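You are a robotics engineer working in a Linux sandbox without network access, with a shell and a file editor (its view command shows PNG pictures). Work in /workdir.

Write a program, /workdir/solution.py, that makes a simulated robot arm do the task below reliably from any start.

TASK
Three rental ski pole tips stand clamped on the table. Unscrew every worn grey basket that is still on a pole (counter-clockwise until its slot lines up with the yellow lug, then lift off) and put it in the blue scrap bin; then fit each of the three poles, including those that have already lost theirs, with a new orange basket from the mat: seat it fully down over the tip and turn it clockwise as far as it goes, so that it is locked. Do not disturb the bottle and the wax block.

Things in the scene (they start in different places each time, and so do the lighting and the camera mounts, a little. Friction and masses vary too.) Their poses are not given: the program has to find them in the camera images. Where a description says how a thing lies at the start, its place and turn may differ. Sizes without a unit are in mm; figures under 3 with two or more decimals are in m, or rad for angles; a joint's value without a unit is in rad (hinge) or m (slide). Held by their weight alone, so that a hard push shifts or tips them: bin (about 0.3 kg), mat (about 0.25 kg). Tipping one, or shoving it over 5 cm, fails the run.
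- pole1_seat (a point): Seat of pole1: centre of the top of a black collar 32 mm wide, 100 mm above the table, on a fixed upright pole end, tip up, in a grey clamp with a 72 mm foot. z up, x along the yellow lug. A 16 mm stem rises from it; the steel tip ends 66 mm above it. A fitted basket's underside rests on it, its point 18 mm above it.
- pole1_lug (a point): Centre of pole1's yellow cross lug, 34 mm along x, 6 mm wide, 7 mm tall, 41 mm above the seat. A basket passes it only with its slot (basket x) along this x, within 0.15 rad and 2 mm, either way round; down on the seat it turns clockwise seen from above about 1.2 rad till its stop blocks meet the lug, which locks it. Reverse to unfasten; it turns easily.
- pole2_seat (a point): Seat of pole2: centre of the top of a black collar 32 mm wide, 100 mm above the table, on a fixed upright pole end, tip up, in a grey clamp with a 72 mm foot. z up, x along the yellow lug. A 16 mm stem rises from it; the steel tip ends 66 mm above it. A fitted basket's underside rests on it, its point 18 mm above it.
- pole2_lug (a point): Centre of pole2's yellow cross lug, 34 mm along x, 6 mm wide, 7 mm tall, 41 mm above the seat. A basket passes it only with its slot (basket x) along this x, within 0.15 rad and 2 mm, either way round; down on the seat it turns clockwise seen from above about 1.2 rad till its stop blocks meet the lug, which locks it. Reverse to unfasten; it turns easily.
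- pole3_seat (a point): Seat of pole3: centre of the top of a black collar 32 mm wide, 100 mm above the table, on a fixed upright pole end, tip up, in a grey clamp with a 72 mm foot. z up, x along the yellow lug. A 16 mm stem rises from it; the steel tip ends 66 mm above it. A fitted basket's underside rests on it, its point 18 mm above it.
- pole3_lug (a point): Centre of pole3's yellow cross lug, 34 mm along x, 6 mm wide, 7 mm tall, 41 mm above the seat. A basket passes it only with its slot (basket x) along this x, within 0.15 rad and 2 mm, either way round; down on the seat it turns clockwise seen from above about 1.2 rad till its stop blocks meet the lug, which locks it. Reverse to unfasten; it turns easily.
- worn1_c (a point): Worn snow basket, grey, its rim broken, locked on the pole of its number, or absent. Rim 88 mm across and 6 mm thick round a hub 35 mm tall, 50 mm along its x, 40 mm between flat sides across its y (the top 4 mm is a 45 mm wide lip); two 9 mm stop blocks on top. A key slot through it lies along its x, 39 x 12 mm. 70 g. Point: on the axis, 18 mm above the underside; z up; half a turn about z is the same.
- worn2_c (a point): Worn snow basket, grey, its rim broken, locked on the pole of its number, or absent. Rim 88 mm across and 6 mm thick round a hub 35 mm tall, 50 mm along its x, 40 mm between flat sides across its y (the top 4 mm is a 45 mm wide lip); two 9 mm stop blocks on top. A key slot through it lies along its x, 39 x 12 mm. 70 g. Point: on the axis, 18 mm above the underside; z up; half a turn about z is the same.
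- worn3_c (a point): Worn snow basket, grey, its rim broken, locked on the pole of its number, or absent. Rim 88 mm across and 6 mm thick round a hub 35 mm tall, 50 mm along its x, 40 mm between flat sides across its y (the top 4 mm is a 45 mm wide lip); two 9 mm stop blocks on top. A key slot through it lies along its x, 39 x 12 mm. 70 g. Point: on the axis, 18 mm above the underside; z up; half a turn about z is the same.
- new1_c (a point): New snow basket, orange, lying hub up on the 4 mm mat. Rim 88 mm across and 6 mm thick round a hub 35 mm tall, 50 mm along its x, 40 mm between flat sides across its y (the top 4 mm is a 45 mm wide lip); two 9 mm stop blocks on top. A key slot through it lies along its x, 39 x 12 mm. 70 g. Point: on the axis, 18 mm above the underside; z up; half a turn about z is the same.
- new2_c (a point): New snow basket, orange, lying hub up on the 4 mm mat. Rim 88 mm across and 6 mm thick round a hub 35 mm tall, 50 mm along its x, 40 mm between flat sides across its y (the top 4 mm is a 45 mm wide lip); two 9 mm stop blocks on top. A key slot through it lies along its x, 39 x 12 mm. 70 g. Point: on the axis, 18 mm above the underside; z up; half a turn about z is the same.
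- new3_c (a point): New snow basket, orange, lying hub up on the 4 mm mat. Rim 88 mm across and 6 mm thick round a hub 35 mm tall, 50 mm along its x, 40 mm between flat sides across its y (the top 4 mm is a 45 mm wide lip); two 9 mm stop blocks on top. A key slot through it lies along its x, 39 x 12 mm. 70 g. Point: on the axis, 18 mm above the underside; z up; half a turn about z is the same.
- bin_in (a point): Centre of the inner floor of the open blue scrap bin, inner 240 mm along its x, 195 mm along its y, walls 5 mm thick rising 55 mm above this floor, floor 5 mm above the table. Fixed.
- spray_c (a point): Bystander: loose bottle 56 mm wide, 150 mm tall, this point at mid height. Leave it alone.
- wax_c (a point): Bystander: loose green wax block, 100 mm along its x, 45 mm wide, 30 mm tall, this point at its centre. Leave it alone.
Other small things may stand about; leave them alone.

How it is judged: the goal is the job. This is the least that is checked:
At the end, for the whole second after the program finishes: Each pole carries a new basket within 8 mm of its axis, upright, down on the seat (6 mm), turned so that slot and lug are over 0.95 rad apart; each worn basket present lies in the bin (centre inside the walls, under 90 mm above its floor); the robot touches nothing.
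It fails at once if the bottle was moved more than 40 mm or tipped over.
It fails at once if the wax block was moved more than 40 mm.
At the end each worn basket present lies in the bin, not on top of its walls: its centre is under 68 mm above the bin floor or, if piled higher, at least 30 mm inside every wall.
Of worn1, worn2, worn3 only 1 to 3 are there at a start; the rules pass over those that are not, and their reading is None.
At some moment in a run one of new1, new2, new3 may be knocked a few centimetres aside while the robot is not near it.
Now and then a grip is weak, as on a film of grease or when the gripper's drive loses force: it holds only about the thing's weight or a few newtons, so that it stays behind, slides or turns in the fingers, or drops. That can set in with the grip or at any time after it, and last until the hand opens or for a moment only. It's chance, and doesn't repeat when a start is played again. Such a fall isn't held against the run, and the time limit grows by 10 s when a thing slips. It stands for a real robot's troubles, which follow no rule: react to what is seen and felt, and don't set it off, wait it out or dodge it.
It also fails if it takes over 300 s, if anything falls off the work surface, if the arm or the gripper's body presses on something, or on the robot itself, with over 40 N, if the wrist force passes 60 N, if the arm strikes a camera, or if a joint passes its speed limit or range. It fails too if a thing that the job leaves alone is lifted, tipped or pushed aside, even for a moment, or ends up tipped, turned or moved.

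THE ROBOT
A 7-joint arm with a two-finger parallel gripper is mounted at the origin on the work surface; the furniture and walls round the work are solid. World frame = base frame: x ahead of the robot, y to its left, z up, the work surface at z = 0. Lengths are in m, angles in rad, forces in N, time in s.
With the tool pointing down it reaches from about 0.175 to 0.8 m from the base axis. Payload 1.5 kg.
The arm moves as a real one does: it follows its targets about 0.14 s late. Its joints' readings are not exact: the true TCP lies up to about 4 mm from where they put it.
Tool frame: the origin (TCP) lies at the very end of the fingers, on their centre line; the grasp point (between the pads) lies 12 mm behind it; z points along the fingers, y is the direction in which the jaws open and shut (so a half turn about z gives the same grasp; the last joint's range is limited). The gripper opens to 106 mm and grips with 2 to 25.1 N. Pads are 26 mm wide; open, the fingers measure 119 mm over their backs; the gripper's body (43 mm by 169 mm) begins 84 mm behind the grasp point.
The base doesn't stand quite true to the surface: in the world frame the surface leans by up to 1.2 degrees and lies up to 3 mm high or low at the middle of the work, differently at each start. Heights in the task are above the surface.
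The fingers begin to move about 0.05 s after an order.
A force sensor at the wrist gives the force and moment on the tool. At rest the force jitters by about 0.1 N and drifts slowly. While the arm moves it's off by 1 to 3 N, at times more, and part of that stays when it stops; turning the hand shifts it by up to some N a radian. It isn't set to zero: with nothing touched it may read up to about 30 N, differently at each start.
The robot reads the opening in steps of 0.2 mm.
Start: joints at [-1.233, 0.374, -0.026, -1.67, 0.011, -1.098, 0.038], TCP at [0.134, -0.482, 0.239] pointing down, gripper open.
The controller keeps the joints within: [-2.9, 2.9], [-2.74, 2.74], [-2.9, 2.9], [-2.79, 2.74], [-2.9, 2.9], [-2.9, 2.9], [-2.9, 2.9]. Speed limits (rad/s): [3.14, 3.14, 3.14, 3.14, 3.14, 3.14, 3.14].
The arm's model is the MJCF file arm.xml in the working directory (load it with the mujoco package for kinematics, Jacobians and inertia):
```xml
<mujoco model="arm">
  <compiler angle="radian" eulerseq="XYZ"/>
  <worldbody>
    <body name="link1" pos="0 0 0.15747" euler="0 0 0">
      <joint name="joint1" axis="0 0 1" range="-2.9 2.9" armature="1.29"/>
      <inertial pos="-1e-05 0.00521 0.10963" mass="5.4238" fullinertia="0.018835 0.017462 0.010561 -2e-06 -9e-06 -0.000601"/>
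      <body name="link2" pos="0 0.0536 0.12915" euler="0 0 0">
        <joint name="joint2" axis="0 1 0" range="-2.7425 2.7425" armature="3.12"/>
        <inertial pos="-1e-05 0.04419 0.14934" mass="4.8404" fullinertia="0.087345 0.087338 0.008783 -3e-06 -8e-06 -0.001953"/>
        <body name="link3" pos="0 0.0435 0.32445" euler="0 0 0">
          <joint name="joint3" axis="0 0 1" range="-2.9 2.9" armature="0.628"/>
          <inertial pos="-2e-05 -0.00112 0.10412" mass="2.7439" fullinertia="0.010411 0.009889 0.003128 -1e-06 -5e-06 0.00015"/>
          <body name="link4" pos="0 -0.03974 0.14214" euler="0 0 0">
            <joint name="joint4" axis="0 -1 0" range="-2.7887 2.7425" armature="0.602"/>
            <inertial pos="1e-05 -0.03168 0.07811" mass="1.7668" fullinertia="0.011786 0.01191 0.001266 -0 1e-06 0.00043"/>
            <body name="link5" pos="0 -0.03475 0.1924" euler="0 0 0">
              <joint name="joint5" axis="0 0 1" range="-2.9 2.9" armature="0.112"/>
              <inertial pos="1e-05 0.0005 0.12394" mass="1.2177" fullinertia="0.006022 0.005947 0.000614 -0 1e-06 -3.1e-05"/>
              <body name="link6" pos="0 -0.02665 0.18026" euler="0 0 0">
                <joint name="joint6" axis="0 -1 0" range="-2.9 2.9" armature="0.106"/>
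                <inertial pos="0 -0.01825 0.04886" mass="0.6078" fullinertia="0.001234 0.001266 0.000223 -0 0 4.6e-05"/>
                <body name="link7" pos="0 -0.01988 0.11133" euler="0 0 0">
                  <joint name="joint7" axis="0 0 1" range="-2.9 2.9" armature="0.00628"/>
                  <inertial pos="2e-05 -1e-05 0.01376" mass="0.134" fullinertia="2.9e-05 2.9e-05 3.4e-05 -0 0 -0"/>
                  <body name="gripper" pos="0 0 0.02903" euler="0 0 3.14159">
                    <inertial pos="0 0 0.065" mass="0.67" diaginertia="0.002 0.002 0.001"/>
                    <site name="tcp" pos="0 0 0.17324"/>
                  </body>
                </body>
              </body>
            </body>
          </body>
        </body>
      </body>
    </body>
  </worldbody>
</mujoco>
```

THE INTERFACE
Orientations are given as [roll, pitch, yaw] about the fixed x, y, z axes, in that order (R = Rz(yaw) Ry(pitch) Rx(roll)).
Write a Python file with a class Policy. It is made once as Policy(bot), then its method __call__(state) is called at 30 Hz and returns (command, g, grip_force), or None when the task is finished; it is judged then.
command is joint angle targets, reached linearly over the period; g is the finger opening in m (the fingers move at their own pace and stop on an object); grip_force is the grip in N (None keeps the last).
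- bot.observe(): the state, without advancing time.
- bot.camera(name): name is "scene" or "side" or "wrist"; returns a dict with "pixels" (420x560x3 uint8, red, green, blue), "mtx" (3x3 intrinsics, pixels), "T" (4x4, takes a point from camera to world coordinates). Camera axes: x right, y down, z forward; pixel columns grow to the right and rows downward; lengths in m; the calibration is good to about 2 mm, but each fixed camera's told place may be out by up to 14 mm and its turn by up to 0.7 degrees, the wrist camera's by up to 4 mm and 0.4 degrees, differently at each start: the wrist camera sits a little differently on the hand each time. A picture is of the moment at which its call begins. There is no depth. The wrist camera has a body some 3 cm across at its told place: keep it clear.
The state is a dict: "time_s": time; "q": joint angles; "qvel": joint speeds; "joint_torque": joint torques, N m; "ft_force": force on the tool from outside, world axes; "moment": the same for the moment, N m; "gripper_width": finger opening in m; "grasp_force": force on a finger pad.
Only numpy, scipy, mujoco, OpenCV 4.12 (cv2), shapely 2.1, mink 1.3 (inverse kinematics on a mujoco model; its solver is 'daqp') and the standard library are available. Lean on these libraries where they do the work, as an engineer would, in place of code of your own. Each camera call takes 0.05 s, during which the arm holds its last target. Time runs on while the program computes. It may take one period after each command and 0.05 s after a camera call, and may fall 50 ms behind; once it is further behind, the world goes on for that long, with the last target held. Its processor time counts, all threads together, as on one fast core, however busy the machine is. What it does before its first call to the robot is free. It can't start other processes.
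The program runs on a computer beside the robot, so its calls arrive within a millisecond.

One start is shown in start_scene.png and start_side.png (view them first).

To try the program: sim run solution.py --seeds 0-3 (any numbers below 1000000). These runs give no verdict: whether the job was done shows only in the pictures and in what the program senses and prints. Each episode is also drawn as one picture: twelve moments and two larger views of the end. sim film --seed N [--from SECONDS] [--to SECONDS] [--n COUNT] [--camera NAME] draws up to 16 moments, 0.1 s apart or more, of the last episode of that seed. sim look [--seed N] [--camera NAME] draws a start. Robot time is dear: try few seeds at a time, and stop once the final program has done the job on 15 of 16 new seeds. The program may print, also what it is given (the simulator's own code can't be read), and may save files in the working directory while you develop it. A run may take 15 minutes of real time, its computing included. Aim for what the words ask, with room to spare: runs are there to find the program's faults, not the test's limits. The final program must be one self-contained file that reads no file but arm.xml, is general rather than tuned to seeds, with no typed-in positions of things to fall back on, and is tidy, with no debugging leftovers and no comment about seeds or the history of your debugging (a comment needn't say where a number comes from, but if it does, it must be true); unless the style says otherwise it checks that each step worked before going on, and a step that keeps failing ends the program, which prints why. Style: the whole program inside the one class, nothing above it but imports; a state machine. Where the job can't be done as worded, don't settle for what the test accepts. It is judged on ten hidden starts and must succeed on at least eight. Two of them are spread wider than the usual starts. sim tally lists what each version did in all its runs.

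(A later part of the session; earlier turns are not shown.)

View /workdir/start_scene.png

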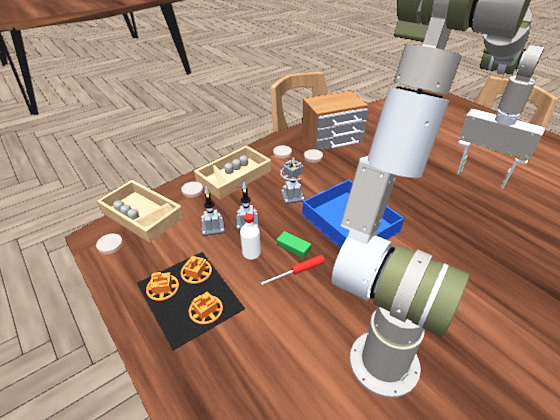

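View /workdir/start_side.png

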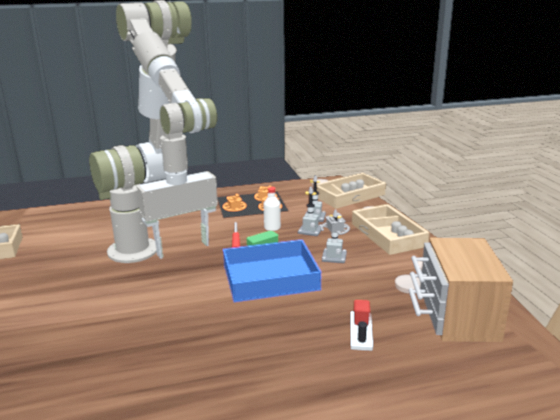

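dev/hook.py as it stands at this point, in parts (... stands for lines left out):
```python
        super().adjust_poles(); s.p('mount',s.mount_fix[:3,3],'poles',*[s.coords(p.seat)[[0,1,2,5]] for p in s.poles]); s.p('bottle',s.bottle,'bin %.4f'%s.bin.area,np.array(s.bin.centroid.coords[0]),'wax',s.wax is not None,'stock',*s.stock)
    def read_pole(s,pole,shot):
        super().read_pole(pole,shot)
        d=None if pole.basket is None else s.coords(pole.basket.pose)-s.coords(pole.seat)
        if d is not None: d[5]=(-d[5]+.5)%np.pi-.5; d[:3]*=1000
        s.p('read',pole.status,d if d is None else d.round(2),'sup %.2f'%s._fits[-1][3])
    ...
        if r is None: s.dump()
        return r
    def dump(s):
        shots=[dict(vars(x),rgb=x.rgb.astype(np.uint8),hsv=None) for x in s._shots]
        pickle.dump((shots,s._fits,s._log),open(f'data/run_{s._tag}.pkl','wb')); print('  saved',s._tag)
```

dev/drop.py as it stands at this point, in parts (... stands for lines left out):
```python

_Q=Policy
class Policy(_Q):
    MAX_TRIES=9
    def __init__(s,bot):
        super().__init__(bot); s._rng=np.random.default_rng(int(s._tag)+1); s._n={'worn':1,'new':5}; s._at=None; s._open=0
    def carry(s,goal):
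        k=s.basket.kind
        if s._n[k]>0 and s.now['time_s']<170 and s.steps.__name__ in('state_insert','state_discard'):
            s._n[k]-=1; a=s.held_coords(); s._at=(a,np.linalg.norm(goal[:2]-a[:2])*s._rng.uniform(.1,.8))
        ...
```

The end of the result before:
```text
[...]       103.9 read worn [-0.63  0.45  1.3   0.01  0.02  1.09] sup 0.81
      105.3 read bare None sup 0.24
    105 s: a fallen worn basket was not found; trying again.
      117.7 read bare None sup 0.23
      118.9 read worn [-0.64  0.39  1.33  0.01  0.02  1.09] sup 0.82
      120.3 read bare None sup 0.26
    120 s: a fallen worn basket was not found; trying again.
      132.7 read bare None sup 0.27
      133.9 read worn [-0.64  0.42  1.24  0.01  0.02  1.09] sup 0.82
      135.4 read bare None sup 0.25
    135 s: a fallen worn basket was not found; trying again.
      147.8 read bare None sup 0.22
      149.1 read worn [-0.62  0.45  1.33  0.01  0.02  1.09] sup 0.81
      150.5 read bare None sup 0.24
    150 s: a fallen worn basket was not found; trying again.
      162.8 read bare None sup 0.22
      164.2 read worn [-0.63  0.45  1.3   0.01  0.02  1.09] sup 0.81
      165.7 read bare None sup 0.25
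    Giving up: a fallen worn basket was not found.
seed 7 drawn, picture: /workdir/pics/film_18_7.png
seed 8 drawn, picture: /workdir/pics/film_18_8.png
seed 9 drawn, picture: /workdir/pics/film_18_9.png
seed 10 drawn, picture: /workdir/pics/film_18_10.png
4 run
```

```bash
cd /workdir; python -c "
from dev.u import *
t=[]
for s in (7,8,9,10):
    im=cv2.imread(f'pics/film_18_{s}.png'); t.append(im[675:,600:])
for tag in (236835,210414):
    sh,f,l=load(f'data/run_{tag}.pkl'); t.append(cv2.resize(sh[-1]['rgb'][...,::-1],(600,450))); print(f[-1])
cv2.imwrite('m.png',np.vstack([np.hstack(t[:3]),np.hstack(t[3:])]))
"; sim film --seed 8 --from 30.3 --to 31.5 --n 12 --camera side;  sim film --seed 10 --from 29.9 --to 31.1 --n 12 --camera side
```

View /workdir/m.png

```text
(44, 'basket_outline', array([[-0.7936, -0.5997, -0.1025,  0.6081],
       [ 0.5963, -0.8001,  0.0646,  0.0935],
       [-0.1207, -0.0099,  0.9926,  0.0114],
       [ 0.    ,  0.    ,  0.    ,  1.    ]]), np.float64(0.9809523809523809), array([[ 1.    , -0.    , -0.    ,  0.0006],
       [ 0.    ,  1.    ,  0.0001, -0.0017],
       [ 0.    , -0.0001,  1.    , -0.0005],
       [ 0.    ,  0.    ,  0.    ,  1.    ]]))
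(50, 'basket_outline', array([[-0.0454, -0.9989,  0.0075,  0.5083],
       [ 0.999 , -0.0454,  0.0048,  0.0512],
       [-0.0044,  0.0077,  1.    ,  0.0003],
       [ 0.    ,  0.    ,  0.    ,  1.    ]]), np.float64(0.9950980392156863), array([[ 1.    ,  0.0018, -0.0001, -0.0023],
       [-0.0018,  1.    ,  0.    , -0.0004],
       [ 0.0001, -0.    ,  1.    , -0.0002],
       [ 0.    ,  0.    ,  0.    ,  1.    ]]))
picture: /workdir/pics/part_0_8.png
picture: /workdir/pics/part_1_10.png
```

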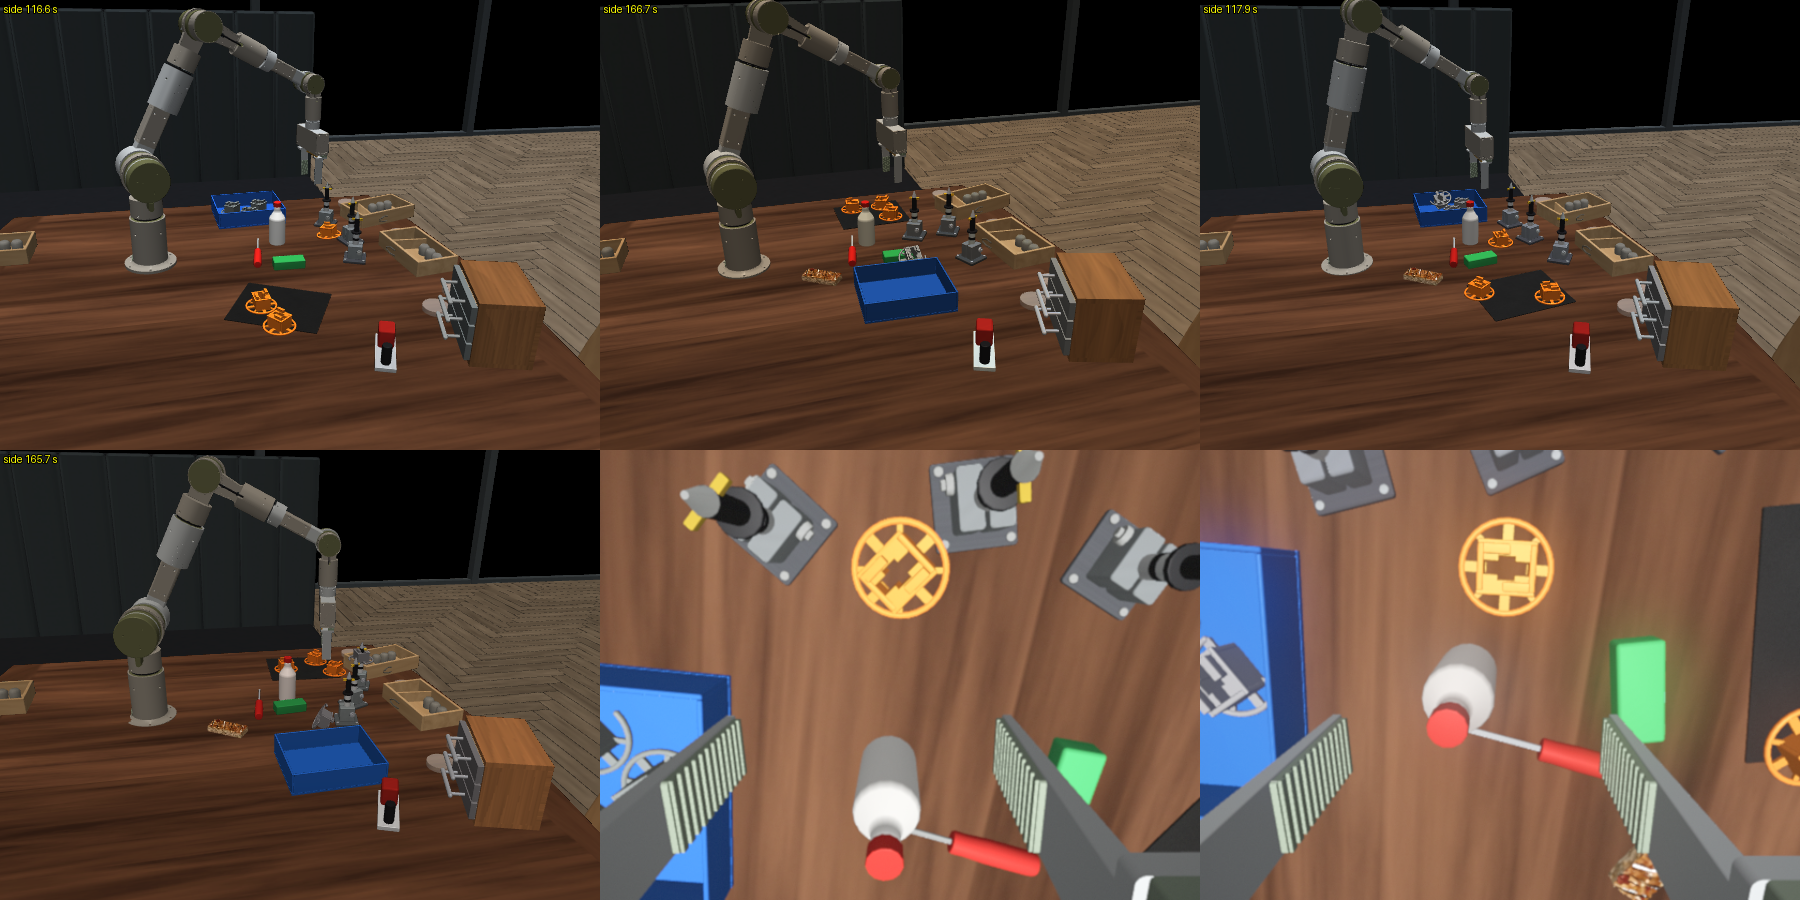

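```bash
cd /workdir; python - <<'E'
s=open('dev/hook.py').read()
s=s.replace("rgb=x.rgb.astype(np.uint8),hsv=None) for x in s._shots]","rgb=cv2.imencode('.png',x.rgb.astype(np.uint8))[1],hsv=None,clear=np.packbits(x.clear)) for x in s._shots]")
open('dev/hook.py','w').write(s)
E
cat >> dev/u.py <<'E'
from types import SimpleNamespace as NS
def loadrun(tag):
    sh,f,l=load(f'data/run_{tag}.pkl'); out=[]
    for d in sh:
        d=NS(**d)
        if d.rgb.ndim<3: d.rgb=cv2.imdecode(d.rgb,1); d.clear=np.unpackbits(d.clear).reshape(420,560)>0
        d.hsv=cv2.cvtColor(d.rgb,cv2.COLOR_RGB2HSV); d.rgb=d.rgb.astype(np.float32); out.append(d)
    return out,f,l
def policy():
    import solution
    class B:
        def observe(s): return dict(q=np.array([-1.233,0.374,-0.026,-1.67,0.011,-1.098,0.038]),time_s=0,gripper_width=.106)
        def camera(s,n):
            T=np.eye(4);T[:3,3]=(0.1399,-0.5517,0.3895);return dict(T=T)
    p=solution.Policy(B());p.lens=np.array([.0713,-.0135,.154]);return p
def overlay(p,sh,pose,outline=None,half=70,k=3):
    _,uv,_=p.view_of(sh,outline or p.basket_outline,pose)
    o=np.clip((p.project(sh,pose[:3,3])-half).astype(int),0,[560-2*half,420-2*half])
    im=cv2.resize(sh.rgb[o[1]:o[1]+2*half,o[0]:o[0]+2*half].astype(np.uint8),None,fx=k,fy=k,interpolation=cv2.INTER_CUBIC)
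    for a in uv: cv2.circle(im,tuple(((a-o+.5)*k).astype(int)),1,(255,0,255),-1)
    return im[...,::-1]
E
cat > dev/toss.py <<'E'

_Q=Policy
class Policy(_Q):
    _k=0
    def toss(s):
        xy,az,tilt,z=[((.45,-.16),.3,0.,.2),((.33,-.13),2.,1.5,.12),((.33,-.27),1.6,1.45,.2),((.3,.42),1.2,1.5,.1),((.32,.16),1.9,1.5,.2),((.45,.45),1.0,1.7,.2)][s._k]; s._k+=1
        b=s.bearing(xy); d=b+np.sign(b)*np.pi/2
        yield from s.move(np.r_[xy,.26,0,0,b+(az if b>0 else -az)*.5])
        g=s.held_coords(); g[3:5]=tilt*np.array([-np.sin(d),np.cos(d)]); yield from s.move(g,spin=.6); g[2]=z; yield from s.move(g,speed=.2)
        yield from s.wait(.3); s.opening=.106; yield from s.wait(.8)
        g[2]=.26; yield from s.move(g); g[3:5]=0; yield from s.move(g,spin=.6); s.hold=np.eye(4)
        shot=yield from s.look_down(np.array(xy))
        c=s.grey if s.basket.kind=='worn' else s.orange
        sp=[q for q in s.spots([shot],c,.025,.035,.15) if np.linalg.norm(q-xy)<.12]
        if sp: yield from s.look_down(sp[0]); s.p('shot',len(s._shots)-1,s.basket.kind,sp[0])
        return s.state_choose if s._k<6 else None
    state_discard=toss; state_insert=toss
E
dev/go.sh 0 1 dev/toss.py; python -c "
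from dev.u import *
sh,f,l=loadrun(213495)
im=[s.rgb.astype(np.uint8) for s in sh if s.state=='toss'];im+=[im[-1]]*12
cv2.imwrite('m.png',np.vstack([np.hstack(im[i:i+4]) for i in (0,4,8)])[...,::-1])"
```

View /workdir/m.png

```text
seed 0: ran (129.17 s, 1.72 s of it while the program computed)
  peaks (forces smoothed over 0.04 s; joint_speed as a share of its limit): {'wrist_N': 2.08, 'joint_speed': 0.65}
  printed:
      21.2 mount [-0.0014 -0.0031 -0.0007] poles [ 0.4958 -0.0338  0.1029  0.2025] [0.6389 0.0792 0.1041 2.7774] [ 0.6578 -0.1984  0.1009  2.6655]
      21.2 bottle [0.408 0.066] bin 0.0512 [ 0.552  -0.3815] wax True stock [0.512 0.282] [0.386 0.262] [0.468 0.374]
      21.2 read worn [0.04 0.74 1.12 0.02 0.   1.09] sup 0.82
      21.2 read worn [-0.17  0.72  1.35  0.02  0.01  1.09] sup 0.83
      21.2 read worn [0.07 0.84 1.56 0.02 0.   1.09] sup 0.83
      34.5 shot 16 worn [ 0.498 -0.054]
      53.9 shot 18 worn [ 0.296 -0.074]
      92.0 shot 23 new [0.398 0.384]
      127.6 shot 30 new [0.394 0.472]
      saved 213495
seed 0 drawn, picture: /workdir/pics/film_19_0.png
1 run
```

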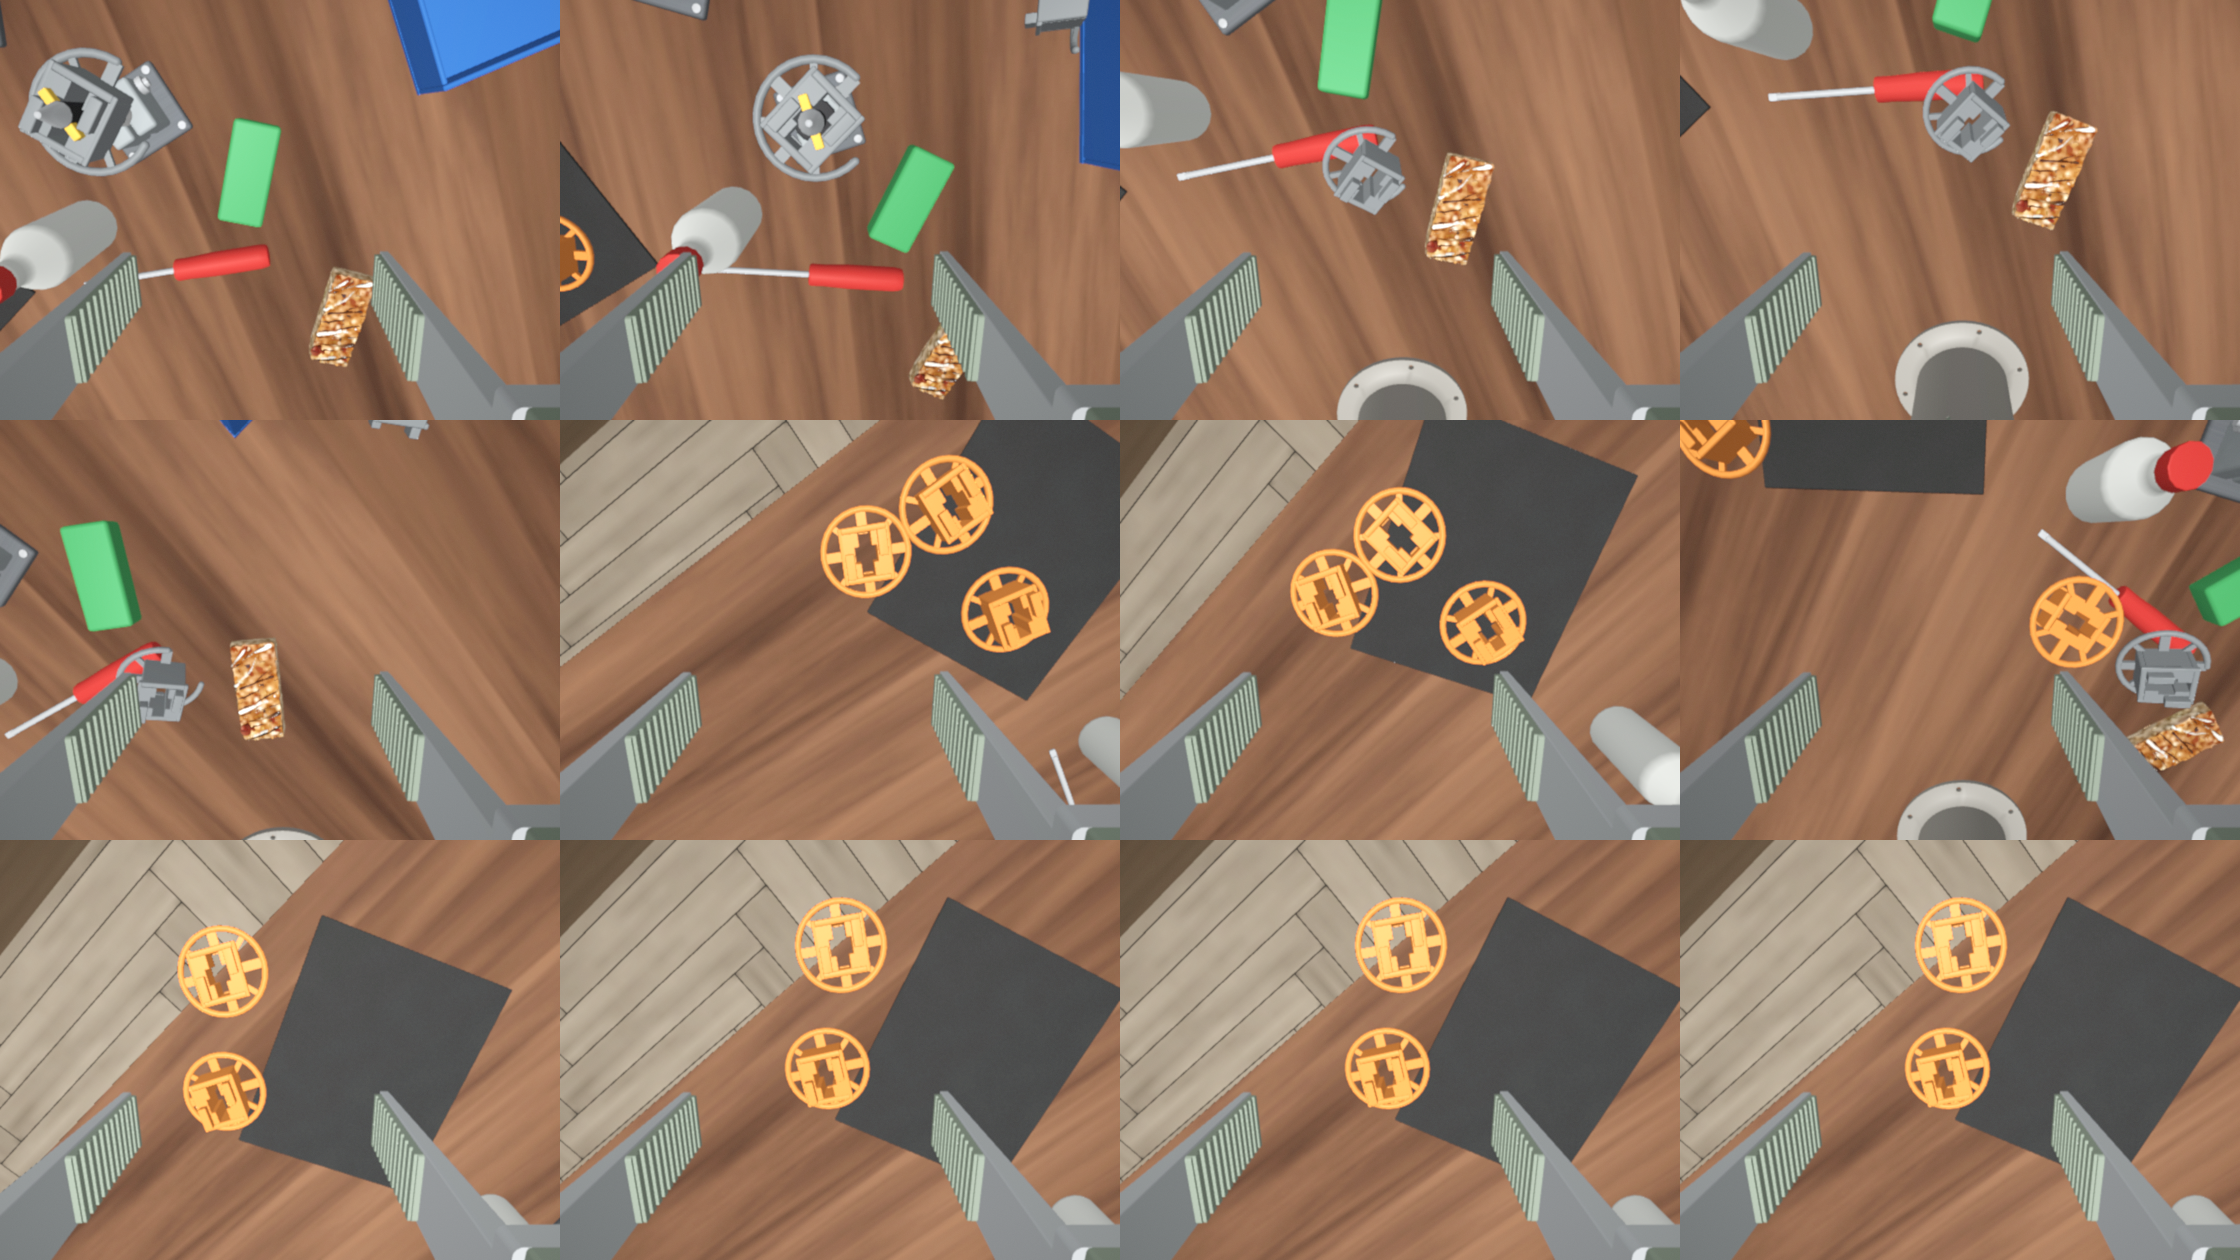

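```bash
cd /workdir; python - <<'E'
import re
s=open('solution.py').read()
def rep(a,b,n=1):
    global s
    assert s.count(a)>=1,a
    s=s.replace(a,b)
def method(name,new):
    global s
    m=re.search(r'    def %s\(self.*?(?=\n    (def |@static|# -----))'%name,s,re.S)
    assert m,name
    s=s[:m.start()]+new.strip('\n')+'\n'+s[m.end():] if new.strip() else s[:m.start()]+s[m.end()+1:]

rep('''        self.poles, self.stock, self.binned = [], [], []
''','''        self.poles = []
        self.stock, self.binned = [], []    # places of the unused new baskets, of the binned worn ones
        self.mat_places = []
''')
rep('''        self.basket = None              # the basket being handled
        self.hold = np.eye(4)           # frame by which it is gripped, in the hand's frame
        self.held_width = 0.0
''','''        self.grip = None                # how the basket being handled is gripped
        self.hold = np.eye(4)           # the frame that moves are about, in the hand's frame
''')
rep('''        self.stock = self.spots(shots, self.orange, 0.02, 0.04, 0.25)[:3]
''','''        self.stock = self.spots(shots, self.orange, 0.02, 0.04, 0.25)[:3]
        self.mat_places = list(self.stock)
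''')
rep('''if len(self.poles) < 3 or self.bin is None:
            return self.retry("the poles and the bin were not all seen"''','''if len(self.poles) < 3 or self.bin is None or not self.stock:
            return self.retry("the poles, the bin and the new baskets were not all seen"''')
method('state_unscrew','''
    def state_unscrew(self):
        """Grip the worn basket, turn its slot to the lug and lift it off."""
        pole = self.pole
        pole.status = "unknown"
        if not (yield from self.grasp_on_pole(lead=0.5)):
            return self.retry("could not grip a worn basket", self.state_choose)
        seat, here = self.coords(pole.seat), self.held_coords()
        if here[2] < seat[2] + self.SEATED:
            goal = np.r_[seat[:2], here[2], 0, 0, here[5] + self.turned(here[5])]
            yield from self.move(goal, spin=0.9, stop=lambda: self.load()[5] < -0.3)
            yield from self.settle()
        if not (yield from self.lift_off_pole()):
            return self.retry("a worn basket did not come off", self.state_choose)
        pole.status = "bare"
        return self.state_discard
''')
method('state_discard','''
    def state_discard(self):
        """Carry the worn basket to the bin, set it down and see that it lies there."""
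        goal = self.roomy_over(max(self.bin_places(), key=lambda xy: self.gap(xy, self.binned, 0.085)))
        if (yield from self.carry(goal)):
            yield from self.set_down(0.010)
            shot = yield from self.look_down(goal[:2])
            for xy in self.spots([shot], self.grey, 0.025, 0.035, 0.2, self.binned):
                if self.in_bin(xy):
                    self.binned.append(xy)
                    return self.state_choose
        return self.retry("a worn basket was dropped", self.state_find_worn)
''')
method('state_find_worn','''
    def state_find_worn(self):
        """Find a fallen worn basket as something grey that was not there at first; pick it up."""
        yield from self.release()
        shots = yield from self.sweep()
        for shot, before in zip(shots, self.first_sweep):
            shot.old = cv2.dilate(self.grey(before).view(np.uint8), np.ones((3, 3))) > 0
        cleared = [pole for pole in self.poles if pole.status == "bare"]
        for rough in self.spots(shots, lambda shot: self.grey(shot) & ~shot.old,
                                0.025, 0.035, 0.1, self.binned)[:3]:
            if self.in_bin(rough):
                self.binned.append(rough)
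                return self.state_choose
            if self.gap(rough, [pole.seat[:2, 3] for pole in cleared]) < 0.04:
                continue
            pose = self.find_lying((yield from self.look_down(rough)), rough, "worn")
            if pose is not None:
                if (yield from self.pick_up(pose, "worn")):
                    return self.state_discard
                return self.retry("could not pick up a fallen worn basket", self.state_find_worn)
        for pole in cleared:
            self.read_pole(pole, (yield from self.look_down(pole.seat[:2, 3])))
            if pole.status != "bare":
                return self.state_choose
        return self.retry("a fallen worn basket was not found", self.state_find_worn)
''')
method('state_find_new','''
    def state_find_new(self):
        """Find again all the new baskets that are not on a pole."""
        yield from self.release()
        shots = yield from self.sweep()
        bare = [pole for pole in self.poles if pole.status == "bare"]
        self.stock = [xy for xy in self.spots(shots, self.orange, 0.02, 0.04, 0.2)
                      if self.gap(xy, [pole.seat[:2, 3] for pole in bare]) > 0.04][:len(bare)]
        if len(self.stock) < len(bare):
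            for pole in bare:
                pole.status = "unknown"
        return self.state_choose
''')
method('state_pick','''
    def state_pick(self):
        """Look afresh at a new basket, which may have been knocked, and pick it up."""
        if not self.stock:
            return self.retry("no new basket was found", self.state_find_new)
        self.stock.sort(key=lambda xy: self.gap(xy, [pole.seat[:2, 3] for pole in self.poles]))
        rough = self.stock.pop(0)
        shot = yield from self.look_down(rough)
        xy = min(self.spots([shot], self.orange, 0.02, 0.04, 0.2),
                 key=lambda xy: np.linalg.norm(xy - rough), default=None)
        if xy is None or np.linalg.norm(xy - rough) > 0.12:
            return self.retry("a new basket is not where it was", self.state_find_new)
        if np.linalg.norm(xy - rough) > 0.03:
            shot = yield from self.look_down(xy)
        pose = self.find_lying(shot, xy, "new")
        if pose is None:
            return self.retry("a new basket was not recognised", self.state_find_new)
        if not (yield from self.pick_up(pose, "new")):
            self.stock.append(xy)
            return self.retry("could not pick up a new basket", self.state_choose)
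        if self.grip.square:
            return self.state_insert
        return self.retry("a new basket could only be gripped awkwardly", self.state_put_back)
''')
method('state_insert','''
    def state_insert(self):
        """Carry the new basket to the pole, see how it sits in the hand and lower it to the seat."""
        seat = self.coords(self.pole.seat)
        seat[5] = self.nearest_yaw(seat[5] + self.grip.quarter, seat, lead=-self.LOCK_TURN / 2)

        def above(height):
            return seat + [0, 0, height, 0, 0, 0]

        def blocked():
            return self.load()[2] > 7 or self.slipped()

        if not (yield from self.carry(above(self.CARRY - seat[2]))):
            return self.retry("a new basket was dropped", self.state_find_new)
        yield from self.settle()
        if not self.slipped() and not self.measure_hold():
            return self.retry("a new basket has shifted in the hand", self.state_put_back)
        if not self.slipped():
            yield from self.move(above(self.TIP + 0.005), speed=0.08, stop=blocked)
        # Slowly where a contact is to be expected: at the top of the lug and at the seat.
        for height, speed in ((self.LUG_TOP + 0.005, 0.03), (self.LUG_TOP - 0.005, 0.015),
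                              (0.009, 0.04), (-0.006, 0.012)):
            if blocked() or (yield from self.creep(above(height), speed, blocked)):
                break
        if self.slipped():
            yield from self.release()
            return self.retry("a new basket slipped over the pole", self.state_after_slip)
        if self.held_coords()[2] < seat[2] + self.SEATED:
            return self.state_lock
        if (yield from self.lift_off_pole()):
            return self.retry("a new basket did not pass the lug", self.state_insert)
        return self.retry("a new basket stuck on the pole", self.state_after_slip)
''')
method('state_lock','''
    def state_lock(self):
        """Turn the seated basket clockwise until the stop is felt, and let go."""
        yield from self.settle()
        here = self.held_coords()
        turned = self.turned(here[5] - self.grip.quarter)
        for angle, spin in ((max(turned, self.LOCK_TURN - 0.2), 0.7), (self.LOCK_TURN + 0.15, 0.2)):
            goal = np.r_[self.pole.seat[:2, 3], here[2], 0, 0, here[5] + turned - angle]
            if (yield from self.creep(goal, 0.01, lambda: self.load()[5] > 0.22, spin)):
                break
        yield from self.release()
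        self.pole.status = "unknown"
        return self.state_choose
''')
method('state_regrip','''
    def state_regrip(self):
        """Take hold again of a new basket that is on its pole but not locked."""
        pole = self.pole
        if (yield from self.grasp_on_pole(lead=-0.3)):
            if pole.basket[2, 3] < pole.seat[2, 3] + self.SEATED:
                return self.retry("a new basket is seated but not locked", self.state_lock)
            if (yield from self.lift_off_pole()):
                pole.status = "bare"
                return self.retry("a new basket is not down on its seat", self.state_insert)
        return self.retry("could not grip a loose basket again", self.state_after_slip)
''')
method('state_put_back','''
    def state_put_back(self):
        """Lay a badly held new basket on the mat, tipped towards upright, to be gripped afresh."""
        xy = max(self.mat_places, key=lambda xy: self.gap(xy, self.stock, 0.095) + 0.1 * self.gap(
            xy, [pole.seat[:2, 3] for pole in self.poles]))
        goal = self.roomy_over(xy) if self.grip.axis is None else self.righting_over(xy)
        if not (yield from self.carry(np.r_[goal[:3], 0, 0, goal[5]])):
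            return self.retry("a new basket was dropped", self.state_find_new)
        if self.grip.axis is not None:
            self.hold = self.hold @ self.shift(z=self.RIM_HANG)
            goal[2] += self.RIM_HANG
            yield from self.move(goal, spin=0.5)
        yield from self.set_down(0.003 if self.grip.axis is None else 0.035)
        self.stock.append(xy)
        return self.state_choose
''')
method('state_turn_over','')
method('dropped','')
method('grasp','''
    def grasp_on_pole(self, lead):
        """Grip the current pole's basket by its flat sides, leaving wrist range for the turn."""
        basket = self.coords(self.pole.basket)
        basket[3:] = 0, 0, self.nearest_yaw(basket[5], basket, lead)
        self.grip = self.hub_grip(0.0, 0.0, self.GRIP_HEIGHT)
        self.opening = self.grip.opening
        yield from self.move(np.r_[basket[:2], max(self.TRAVEL, basket[2] + 0.07), basket[3:]])
        return (yield from self.close_in(self.frame(basket) @ self.grip.hand))
''')
method('close_in','''
    def close_in(self, hand):
        """Advance along the fingers to a hand pose and close them; on failure, withdraw."""
        self.tare()
        near, goal = self.coords(hand @ self.shift(z=0.035)), self.coords(hand)
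        if not ((yield from self.move(near, speed=0.15, stop=self.bumped))
                or (yield from self.move(goal, speed=0.06, stop=self.bumped))):
            yield from self.settle()
            self.opening = 0.0
            yield from self.wait(0.6)
            if (self.grip.widths[0] < self.now["gripper_width"] < self.grip.widths[1]
                    and self.now["grasp_force"] > self.GRIP / 2):
                self.hold = self.grip.hold
                self.tare()
                return True
        yield from self.release()
        return False
''')
method('pick_up','''
    def pick_up(self, pose, kind):
        """Lift a basket from the table, after a second look from close above it."""
        self.grip = self.choose_grip(pose)
        if self.grip is None:
            return False
        self.opening = self.grip.opening
        over = self.coords(pose @ self.grip.hand @ self.shift(z=0.075))
        yield from self.move(np.r_[over[:2], self.TRAVEL, over[3:]])
        self.tare()
        if not (yield from self.move(over, speed=0.2, stop=self.bumped)):
            yield from self.settle()
            fit = self.find_basket(self.snap(), [pose], 24, kind, 0.1)
            if fit.support > self.GOOD_FIT:
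                pose = fit.pose
            if fit.support > self.GOOD_FIT or not self.grip.square:
                return (yield from self.close_in(pose @ self.grip.hand)) and (yield from self.lift())
        yield from self.release()
        return False

    def lift(self):
        """Raise the held basket from the table to carrying height; on failure, withdraw."""
        here = self.held_coords()
        clear = self.coords(self.hand @ self.shift(z=0.06) @ self.hold)
        if not ((yield from self.move(clear, speed=0.1, stop=self.slipped))
                or (yield from self.move(np.r_[clear[:2], self.CARRY, here[3:]], 0.2, stop=self.slipped))):
            return True
        yield from self.release()
        return False
''')
method('lift_off_pole','''
    def lift_off_pole(self):
        """Raise the held basket clear of the tip, rocking it if it catches; on failure, let go."""
        def caught():
            return self.load()[2] < -9 or self.slipped()

        for rock in (0.0, 0.08, -0.16):
            if rock:
                yield from self.move(self.held_coords() + [0, 0, -0.001, 0, 0, rock])
            here = self.held_coords()
            if not ((yield from self.creep(here + [0, 0, 0.01, 0, 0, 0], 0.02, caught, linger=0))
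                    or (yield from self.move(np.r_[here[:2], self.CARRY, here[3:]], 0.07, stop=caught))):
                return True
            if self.slipped():
                break
        yield from self.release()
        return False
''')
rep("goal[2] = height + 0.05","goal[2] = height + 0.06")
method('release','''
    def release(self):
        """Open the fingers, draw them back along their length and rise to travel height."""
        self.opening = min(self.WIDE, max(self.AJAR, self.now["gripper_width"] + 0.015))
        self.hold = np.eye(4)
        yield from self.wait(0.45)
        if self.hand[2, 2] < np.cos(0.1):
            yield from self.move(self.coords(self.hand @ self.shift(z=0.06)), speed=0.1)
            here = self.held_coords()
            yield from self.move(np.r_[here[:2], max(here[2], self.TRAVEL), here[3:]], speed=0.2)
        here = self.held_coords()
        yield from self.move(np.r_[here[:2], max(here[2], self.TRAVEL), 0, 0, here[5]], 0.2, 0.6)
''')
method('slipped','''
    def slipped(self):
        """Whether the fingers have closed further than anything of the held basket would let them."""
        return self.now["gripper_width"] < self.grip.widths[0] - 0.006
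''')
method('square_on_pole','''
    def turned(self, yaw):
        """How far a slot at this yaw stands clockwise from the current pole's lug."""
        return (self.coords(self.pole.seat)[5] - yaw + 0.5) % np.pi - 0.5

    def hub_grip(self, yaw, pitch, height):
        """A grip on an upright basket's hub. Only a square one is exact enough for inserting."""
        quarters, skew = divmod(yaw + np.pi / 4, np.pi / 2)
        skew = abs(skew - np.pi / 4)
        hand = self.shift(z=height, yaw=yaw) @ self.frame([0, 0, 0, 0, pitch, 0])
        width = 0.050 if quarters % 2 else 0.045
        return SimpleNamespace(
            hand=hand, hold=np.linalg.inv(hand) @ self.shift(yaw=yaw), axis=None,
            quarter=quarters % 2 * np.pi / 2, square=skew < 0.01 and pitch == 0,
            opening=self.AJAR + 0.012 * skew, widths=(width - 0.003, width + 0.003 + 0.05 * skew),
            cost=0.001 * (quarters % 2) + 0.2 * (height - self.GRIP_HEIGHT)
            + (skew > 0.01) * (0.008 + 0.002 * skew) + (pitch != 0) * (0.006 + 0.003 * abs(pitch)))

    def rim_grip(self, pose, yaw, pitch):
        """A grip across the rim of an overturned basket, which keeps its attitude when carried."""
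        centre = self.shift(*self.apply(pose, [0, 0, 0.003]), yaw)
        hand = centre @ self.frame([0, 0, 0, 0, pitch, 0]) @ self.shift(z=-0.012)
        jaws = pose[:3, :3].T @ hand[:3, 1]
        return SimpleNamespace(
            hand=np.linalg.inv(pose) @ hand, axis=centre[:3, :3].T @ pose[:3, 2],
            hold=np.linalg.inv(hand) @ centre @ self.shift(z=-self.RIM_HANG),
            quarter=0.0, square=False, opening=self.WIDE, widths=(0.025, 0.095),
            cost=0.05 * abs(jaws[2]) + 0.003 * abs(pitch) - 0.006 * jaws[0] * jaws[1])
''')
method('choose_grip','''
    def choose_grip(self, pose):
        """The most exact grip on a lying basket that leaves the hand room; None if there is none."""
        yaws, pitches = np.arange(24) * np.pi / 12, (0.0, 0.3, -0.3)
        if pose[2, 2] > np.cos(0.8):
            grips = [self.hub_grip(*choice) for choice in product(yaws, pitches, (self.GRIP_HEIGHT, 0.023))]
        else:
            lean = self.bearing(pose[:2, 2])
            grips = [self.rim_grip(pose, lean + yaw, pitch) for yaw, pitch in product(yaws, pitches)
                     if abs(np.sin(yaw)) * np.linalg.norm(pose[:2, 2]) < 0.3]
        things, best, best_merit = self.obstacles(), None, -np.inf
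        for grip in sorted(grips, key=lambda grip: grip.cost):
            hand = pose @ grip.hand
            twist = abs(self.coords(hand)[5] - self.bearing(hand[:2, 3]))
            if twist < self.WRIST_RANGE and hand[2, 2] > np.cos(0.7) and best_merit < 0.012 - grip.cost:
                room = min(self.room(hand, grip.opening, things),
                           self.room(hand @ self.shift(z=0.04), grip.opening, things))
                merit = min(room, 0.012) - grip.cost - 0.0005 * twist - 0.01 * (1 - hand[2, 2])
                if room > 0.001 and merit > best_merit:
                    best, best_merit = grip, merit
        return best

    def roomy_over(self, xy):
        """Carrying coordinates over a place, turned so that the hand has room when it comes down."""
        things, held = self.obstacles(), np.linalg.inv(self.hold)
        yaw = max(self.bearing(xy) + np.array([0, 0.5, -0.5, 1, -1, 1.5, -1.5]), key=lambda yaw: min(
            0.02, self.room(self.shift(*xy, 0.005, yaw) @ held, self.grip.opening, things)))
        return np.r_[xy, self.CARRY, 0, 0, yaw]

    def righting_over(self, xy):
        """Coordinates that tip an overturned basket towards upright, the hand leaning outwards."""
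        outwards = self.bearing(xy) + np.copysign(np.pi / 2, xy[1])
        backwards = self.grip.axis[0] > -0.2
        pitch = np.arcsin(np.linalg.inv(self.hold)[0, 2])
        angle = 1.1 + (pitch if backwards else -pitch)
        return np.r_[xy, self.CARRY, -angle * np.sin(outwards), angle * np.cos(outwards),
                     outwards - backwards * np.copysign(np.pi, xy[1])]
''')
method('bin_place','''
    def bin_places(self):
        """Three places in the bin where baskets lie clear of each other and of the walls."""
        corners = np.array(self.bin.exterior.coords)[:4]
        sides = sorted((corners[1] - corners[0], corners[2] - corners[1]), key=np.linalg.norm)
        across, along = (side / np.linalg.norm(side) for side in sides)
        return [corners.mean(axis=0) + a * along + b * across
                for a, b in ((0.0, 0.036), (0.052, -0.036), (-0.052, -0.036))]
''')
rep("buffer(-0.03)","buffer(-0.02)")
method('room','''
    def room(self, hand, opening, things):
        """Least sideways gap between the hand and the things tall enough to meet it."""
        parts = self.finger_boxes(opening) + [
            ((-0.022, y, 0.094), (0.022, y + 0.085, 0.17)) for y in (-0.085, 0.0)] + [
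            (self.lens - 0.018, self.lens + 0.018)]
        gap = np.inf
        for low, high in parts:
            corners = self.apply(hand, self.corners(low, high))
            outline = shapely.multipoints(corners[:, :2]).convex_hull
            gap = min([gap] + [outline.distance(shape) for shape, top in things
                               if top + 0.004 > corners[:, 2].min()])
        return gap
''')
rep('''views=[], status="unknown",
                               basket=None, had_worn=False)''','''views=[], status="unknown", basket=None)''')
method('worn_count','')
method('read_pole','''
    def read_pole(self, pole, shot):
        """Set a pole's status, and its basket's pose, from a picture taken straight above it."""
        seat = self.coords(pole.seat)
        hub = self.apply(pole.seat, self.circle(0.021, 0.035))
        kind = "new" if self.share(shot, self.orange(shot), hub) > 0.4 else "worn"
        fits = []
        for heights in ((0.0,), (0.015, 0.03, self.LUG_TOP, 0.055)):
            if not fits or fits[0].support < self.SURE_FIT:
                fits.append(self.find_basket(shot, [
                    self.shift(*seat[:2], seat[2] + height, yaw)
                    for height in heights for yaw in np.arange(0, np.pi, 0.1)], 12, kind, 0.1))
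        fit = max(fits, key=lambda fit: fit.support)
        pole.basket = fit.pose
        if fit.support < self.GOOD_FIT:
            collar = self.apply(pole.seat, self.circle(0.0135, 0.0))
            bare = kind == "worn" and self.share(shot, shot.hsv[..., 2] < 140, collar) > 0.6
            pole.status = "bare" if bare else "unknown"
        elif kind == "worn":
            pole.status = "worn"
        else:
            basket = self.coords(fit.pose)
            locked = basket[2] < seat[2] + self.SEATED and self.LOCKED < (seat[5] - basket[5]) % np.pi < 1.6
            pole.status = "locked" if locked else "loose"
''')
method('find_lying','''
    def find_lying(self, shot, xy, kind):
        """The pose of a basket that lies near a point of the table, whichever way up; or None."""
        def resting(tilt, lean, yaw):
            pose = self.frame([*xy, 0, -tilt * np.sin(lean), tilt * np.cos(lean), yaw])
            pose[:2, 3] -= 0.012 * pose[:2, 2]
            pose[2, 3] = max(0.044 * np.sin(tilt), 0.02 * np.sin(tilt) - 0.044 * np.cos(tilt))
            return pose

        fit = self.find_basket(shot, [resting(0, 0, yaw) for yaw in np.arange(0, np.pi, 0.1)], 24, kind, 0.1)
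        if fit.support < self.SURE_FIT or fit.pose[2, 3] > 0.025:
            guesses = [resting(np.pi, 0, yaw) for yaw in np.arange(0, np.pi, 0.1)]
            for tilt, leans, spins in ((0.4, 8, 16), (0.8, 12, 12), (1.25, 16, 8), (1.7, 24, 6),
                                       (2.1, 30, 8), (2.6, 10, 12)):
                guesses += [resting(tilt, lean, lean + spin) for lean, spin in product(
                    np.arange(leans) * 2 * np.pi / leans, np.arange(spins) * np.pi / spins)]
            tumbled = self.find_basket(shot, guesses, 18, kind, 0.4, keep=16)
            fit = max(fit, tumbled, key=lambda fit: fit.support)
        return fit.pose if fit.support > self.GOOD_FIT else None
''')
method('measure_hold','''
    def measure_hold(self):
        """See how the basket sits between the fingers; False if it is not fit to be inserted."""
        shot = self.snap()
        nominal = shot.hand @ self.grip.hold @ self.shift(yaw=-self.grip.quarter)
        fit = self.find_basket(
            shot, [nominal @ self.shift(z=drop) for drop in (0.007, 0.0, -0.007, -0.014)], 16, "new", 0.1)
        hold = np.linalg.inv(shot.hand) @ fit.pose @ self.shift(yaw=self.grip.quarter)
        if (fit.support < self.SURE_FIT or hold[2, 2] < np.cos(0.2) or hold[2, 3] < -0.029
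                or np.linalg.norm(hold[:2, 3]) > 0.01):
            return False
        self.hold = hold
        return True
''')
method('find_basket','''
    def find_basket(self, shot, guesses, reach, kind, tilt, keep=3):
        """Fit the basket model near the guessed poses; a fit of the wrong colour gets no support."""
        mask = self.orange(shot) if kind == "new" else self.grey(shot)
        fits = self.find(shot, shot.rgb, self.basket_outline, guesses, reach,
                         [0.02, 0.02, 0.01, tilt, tilt, 0.3], keep)
        for fit in fits:
            if self.share(shot, mask, self.apply(fit.pose, self.circle(0.041, 0.003))) < 0.4:
                fit.support = 0.0
        return max(fits, key=lambda fit: fit.support)
''')
rep('''        fit = self.find(shot, image, self.lug_outline, guesses, reach, [.02, .02, .003, 1e-4, 1e-4, .2])
        if fit.support < 0.7:''','''        fit = max(self.find(shot, image, self.lug_outline, guesses, reach,
                            [0.02, 0.02, 0.003, 1e-4, 1e-4, 0.2], 3), key=lambda fit: fit.support)
        if fit.support < self.SURE_FIT:''')
rep("guesses, reach, spread):","guesses, reach, spread, keep):")
rep("entry[0])[:3]:","entry[0])[:keep]:")
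rep('''np.array(spread)))
        return max(fits, key=lambda fit: fit.support)''','''np.array(spread)))
        return fits''')
method('nearest_yaw','''
    def nearest_yaw(self, yaw, xy, lead):
        """The yaw, give or take half turns, that twists the wrist least once turned on by 'lead'."""
        return yaw - np.pi * np.round((yaw + lead - self.bearing(xy)) / np.pi)
''')
s=s[:s.index("    @staticmethod\n    def upright")]+'''    @staticmethod
    def gap(xy, others, most=np.inf):
        return min([most] + [np.linalg.norm(xy - other) for other in others])
'''
rep('''    TRAVEL = 0.220                  # hand height at which a held basket clears everything
    WRIST_RANGE = 2.5               # of the hand's yaw about the arm's bearing
    GOOD_FIT = 0.5                  # share of a model's outline that a picture has to confirm
''','''    CARRY, TRAVEL = 0.205, 0.220    # heights that clear everything: of a held basket, of the hand
    RIM_HANG = 0.045                # how far a basket held by its rim may hang below its centre
    WRIST_RANGE = 2.6               # of the hand's yaw about the arm's bearing
    GOOD_FIT, SURE_FIT = 0.5, 0.7   # shares of a model's outline that a picture confirms
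''')
rep('''    LOCK_TURN = 1.2
''','''    SEATED = 0.010                  # a basket measured lower than this over the seat is past the lug
    LOCK_TURN = 1.2
''')
open('solution.py','w').write(s)

h=open('dev/hook.py').read()
a=h.index("    def find(s");b=h.index("    def adjust_poles")
h=h[:a]+'''    def find_basket(s,shot,*a,**k):
        t=time.process_time()
        f=super().find_basket(shot,*a,**k)
        s._fits.append((shot.i,a[2],f.pose,f.support,s.mount_fix.copy()))
        if s.V>1 or len(a[0])>200: s.p('fit',shot.i,a[2],s.coords(f.pose),'sup %.2f'%f.support,'cpu %.2f'%(time.process_time()-t))
        return f
    def choose_grip(s,pose):
        g=super().choose_grip(pose)
        if g is None or g.cost>0: s.p('grip',s.coords(pose),g and (s.coords(pose@g.hand),g.square,g.cost,s.room(pose@g.hand,g.opening,s.obstacles())))
        return g
'''+h[b:]
h=h.replace("None if pole.basket is None else s.coords(pole.basket.pose)","None if pole.status=='bare' else s.coords(pole.basket)")
open('dev/hook.py','w').write(h)
d=open('dev/drop.py').read().replace("k=s.basket.kind","k='worn' if s.steps.__name__=='state_discard' else 'new'").replace("MAX_TRIES=9","MAX_TRIES=5").replace("'new':5","'new':2")
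open('dev/drop.py','w').write(d)
E
cat > dev/t1.py <<'E'
from dev.u import *
import time
p=policy();tiles=[]
for tag,idx,kind,near in ((213495,18,'worn',(.296,-.074)),(213495,17,'worn',(.296,-.074)),(213495,19,'worn',(.296,-.074)),(213495,26,'new',(.3,0)),(210414,50,'worn',(.45,.27))):
    sh,f,l=loadrun(tag);p.mount_fix=f[-1][4]
    s=sh[idx];xy=min(p.spots([s],p.grey if kind=='worn' else p.orange,.025,.035,.1),key=lambda q:np.linalg.norm(q-near))
    t=time.time();pose=p.find_lying(s,xy,kind);print(xy,None if pose is None else (p.coords(pose),p.find_basket(s,[pose],2,kind,.1).support),time.time()-t)
    tiles.append(overlay(p,s,pose if pose is not None else p.shift(*xy)))
cv2.imwrite('m.png',np.hstack(tiles))
E
python -m dev.t1
```

View /workdir/m.png

```text
[ 0.29  -0.076] (array([ 0.2956, -0.0797,  0.0173, -0.0528, -0.4076, -0.9751]), np.float64(0.8172043010752689)) 2.28383207321167
[ 0.296 -0.074] (array([ 0.2955, -0.0787,  0.0179, -0.0438, -0.4006, -0.9756]), np.float64(0.8135593220338984)) 2.250976324081421
[ 0.284 -0.078] (array([ 0.2963, -0.0767,  0.0179, -0.0422, -0.4116, -0.9717]), np.float64(0.7209302325581395)) 1.821427822113037
[0.3  0.03] (array([ 0.2953,  0.0297,  0.0478, -3.1026, -0.3596, -1.2783]), np.float64(0.7927927927927928)) 2.2412161827087402
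[0.374 0.3  ] (array([0.3806, 0.3058, 0.0033, 0.021 , 0.0203, 0.6718]), 0.0) 1.9099855422973633
```

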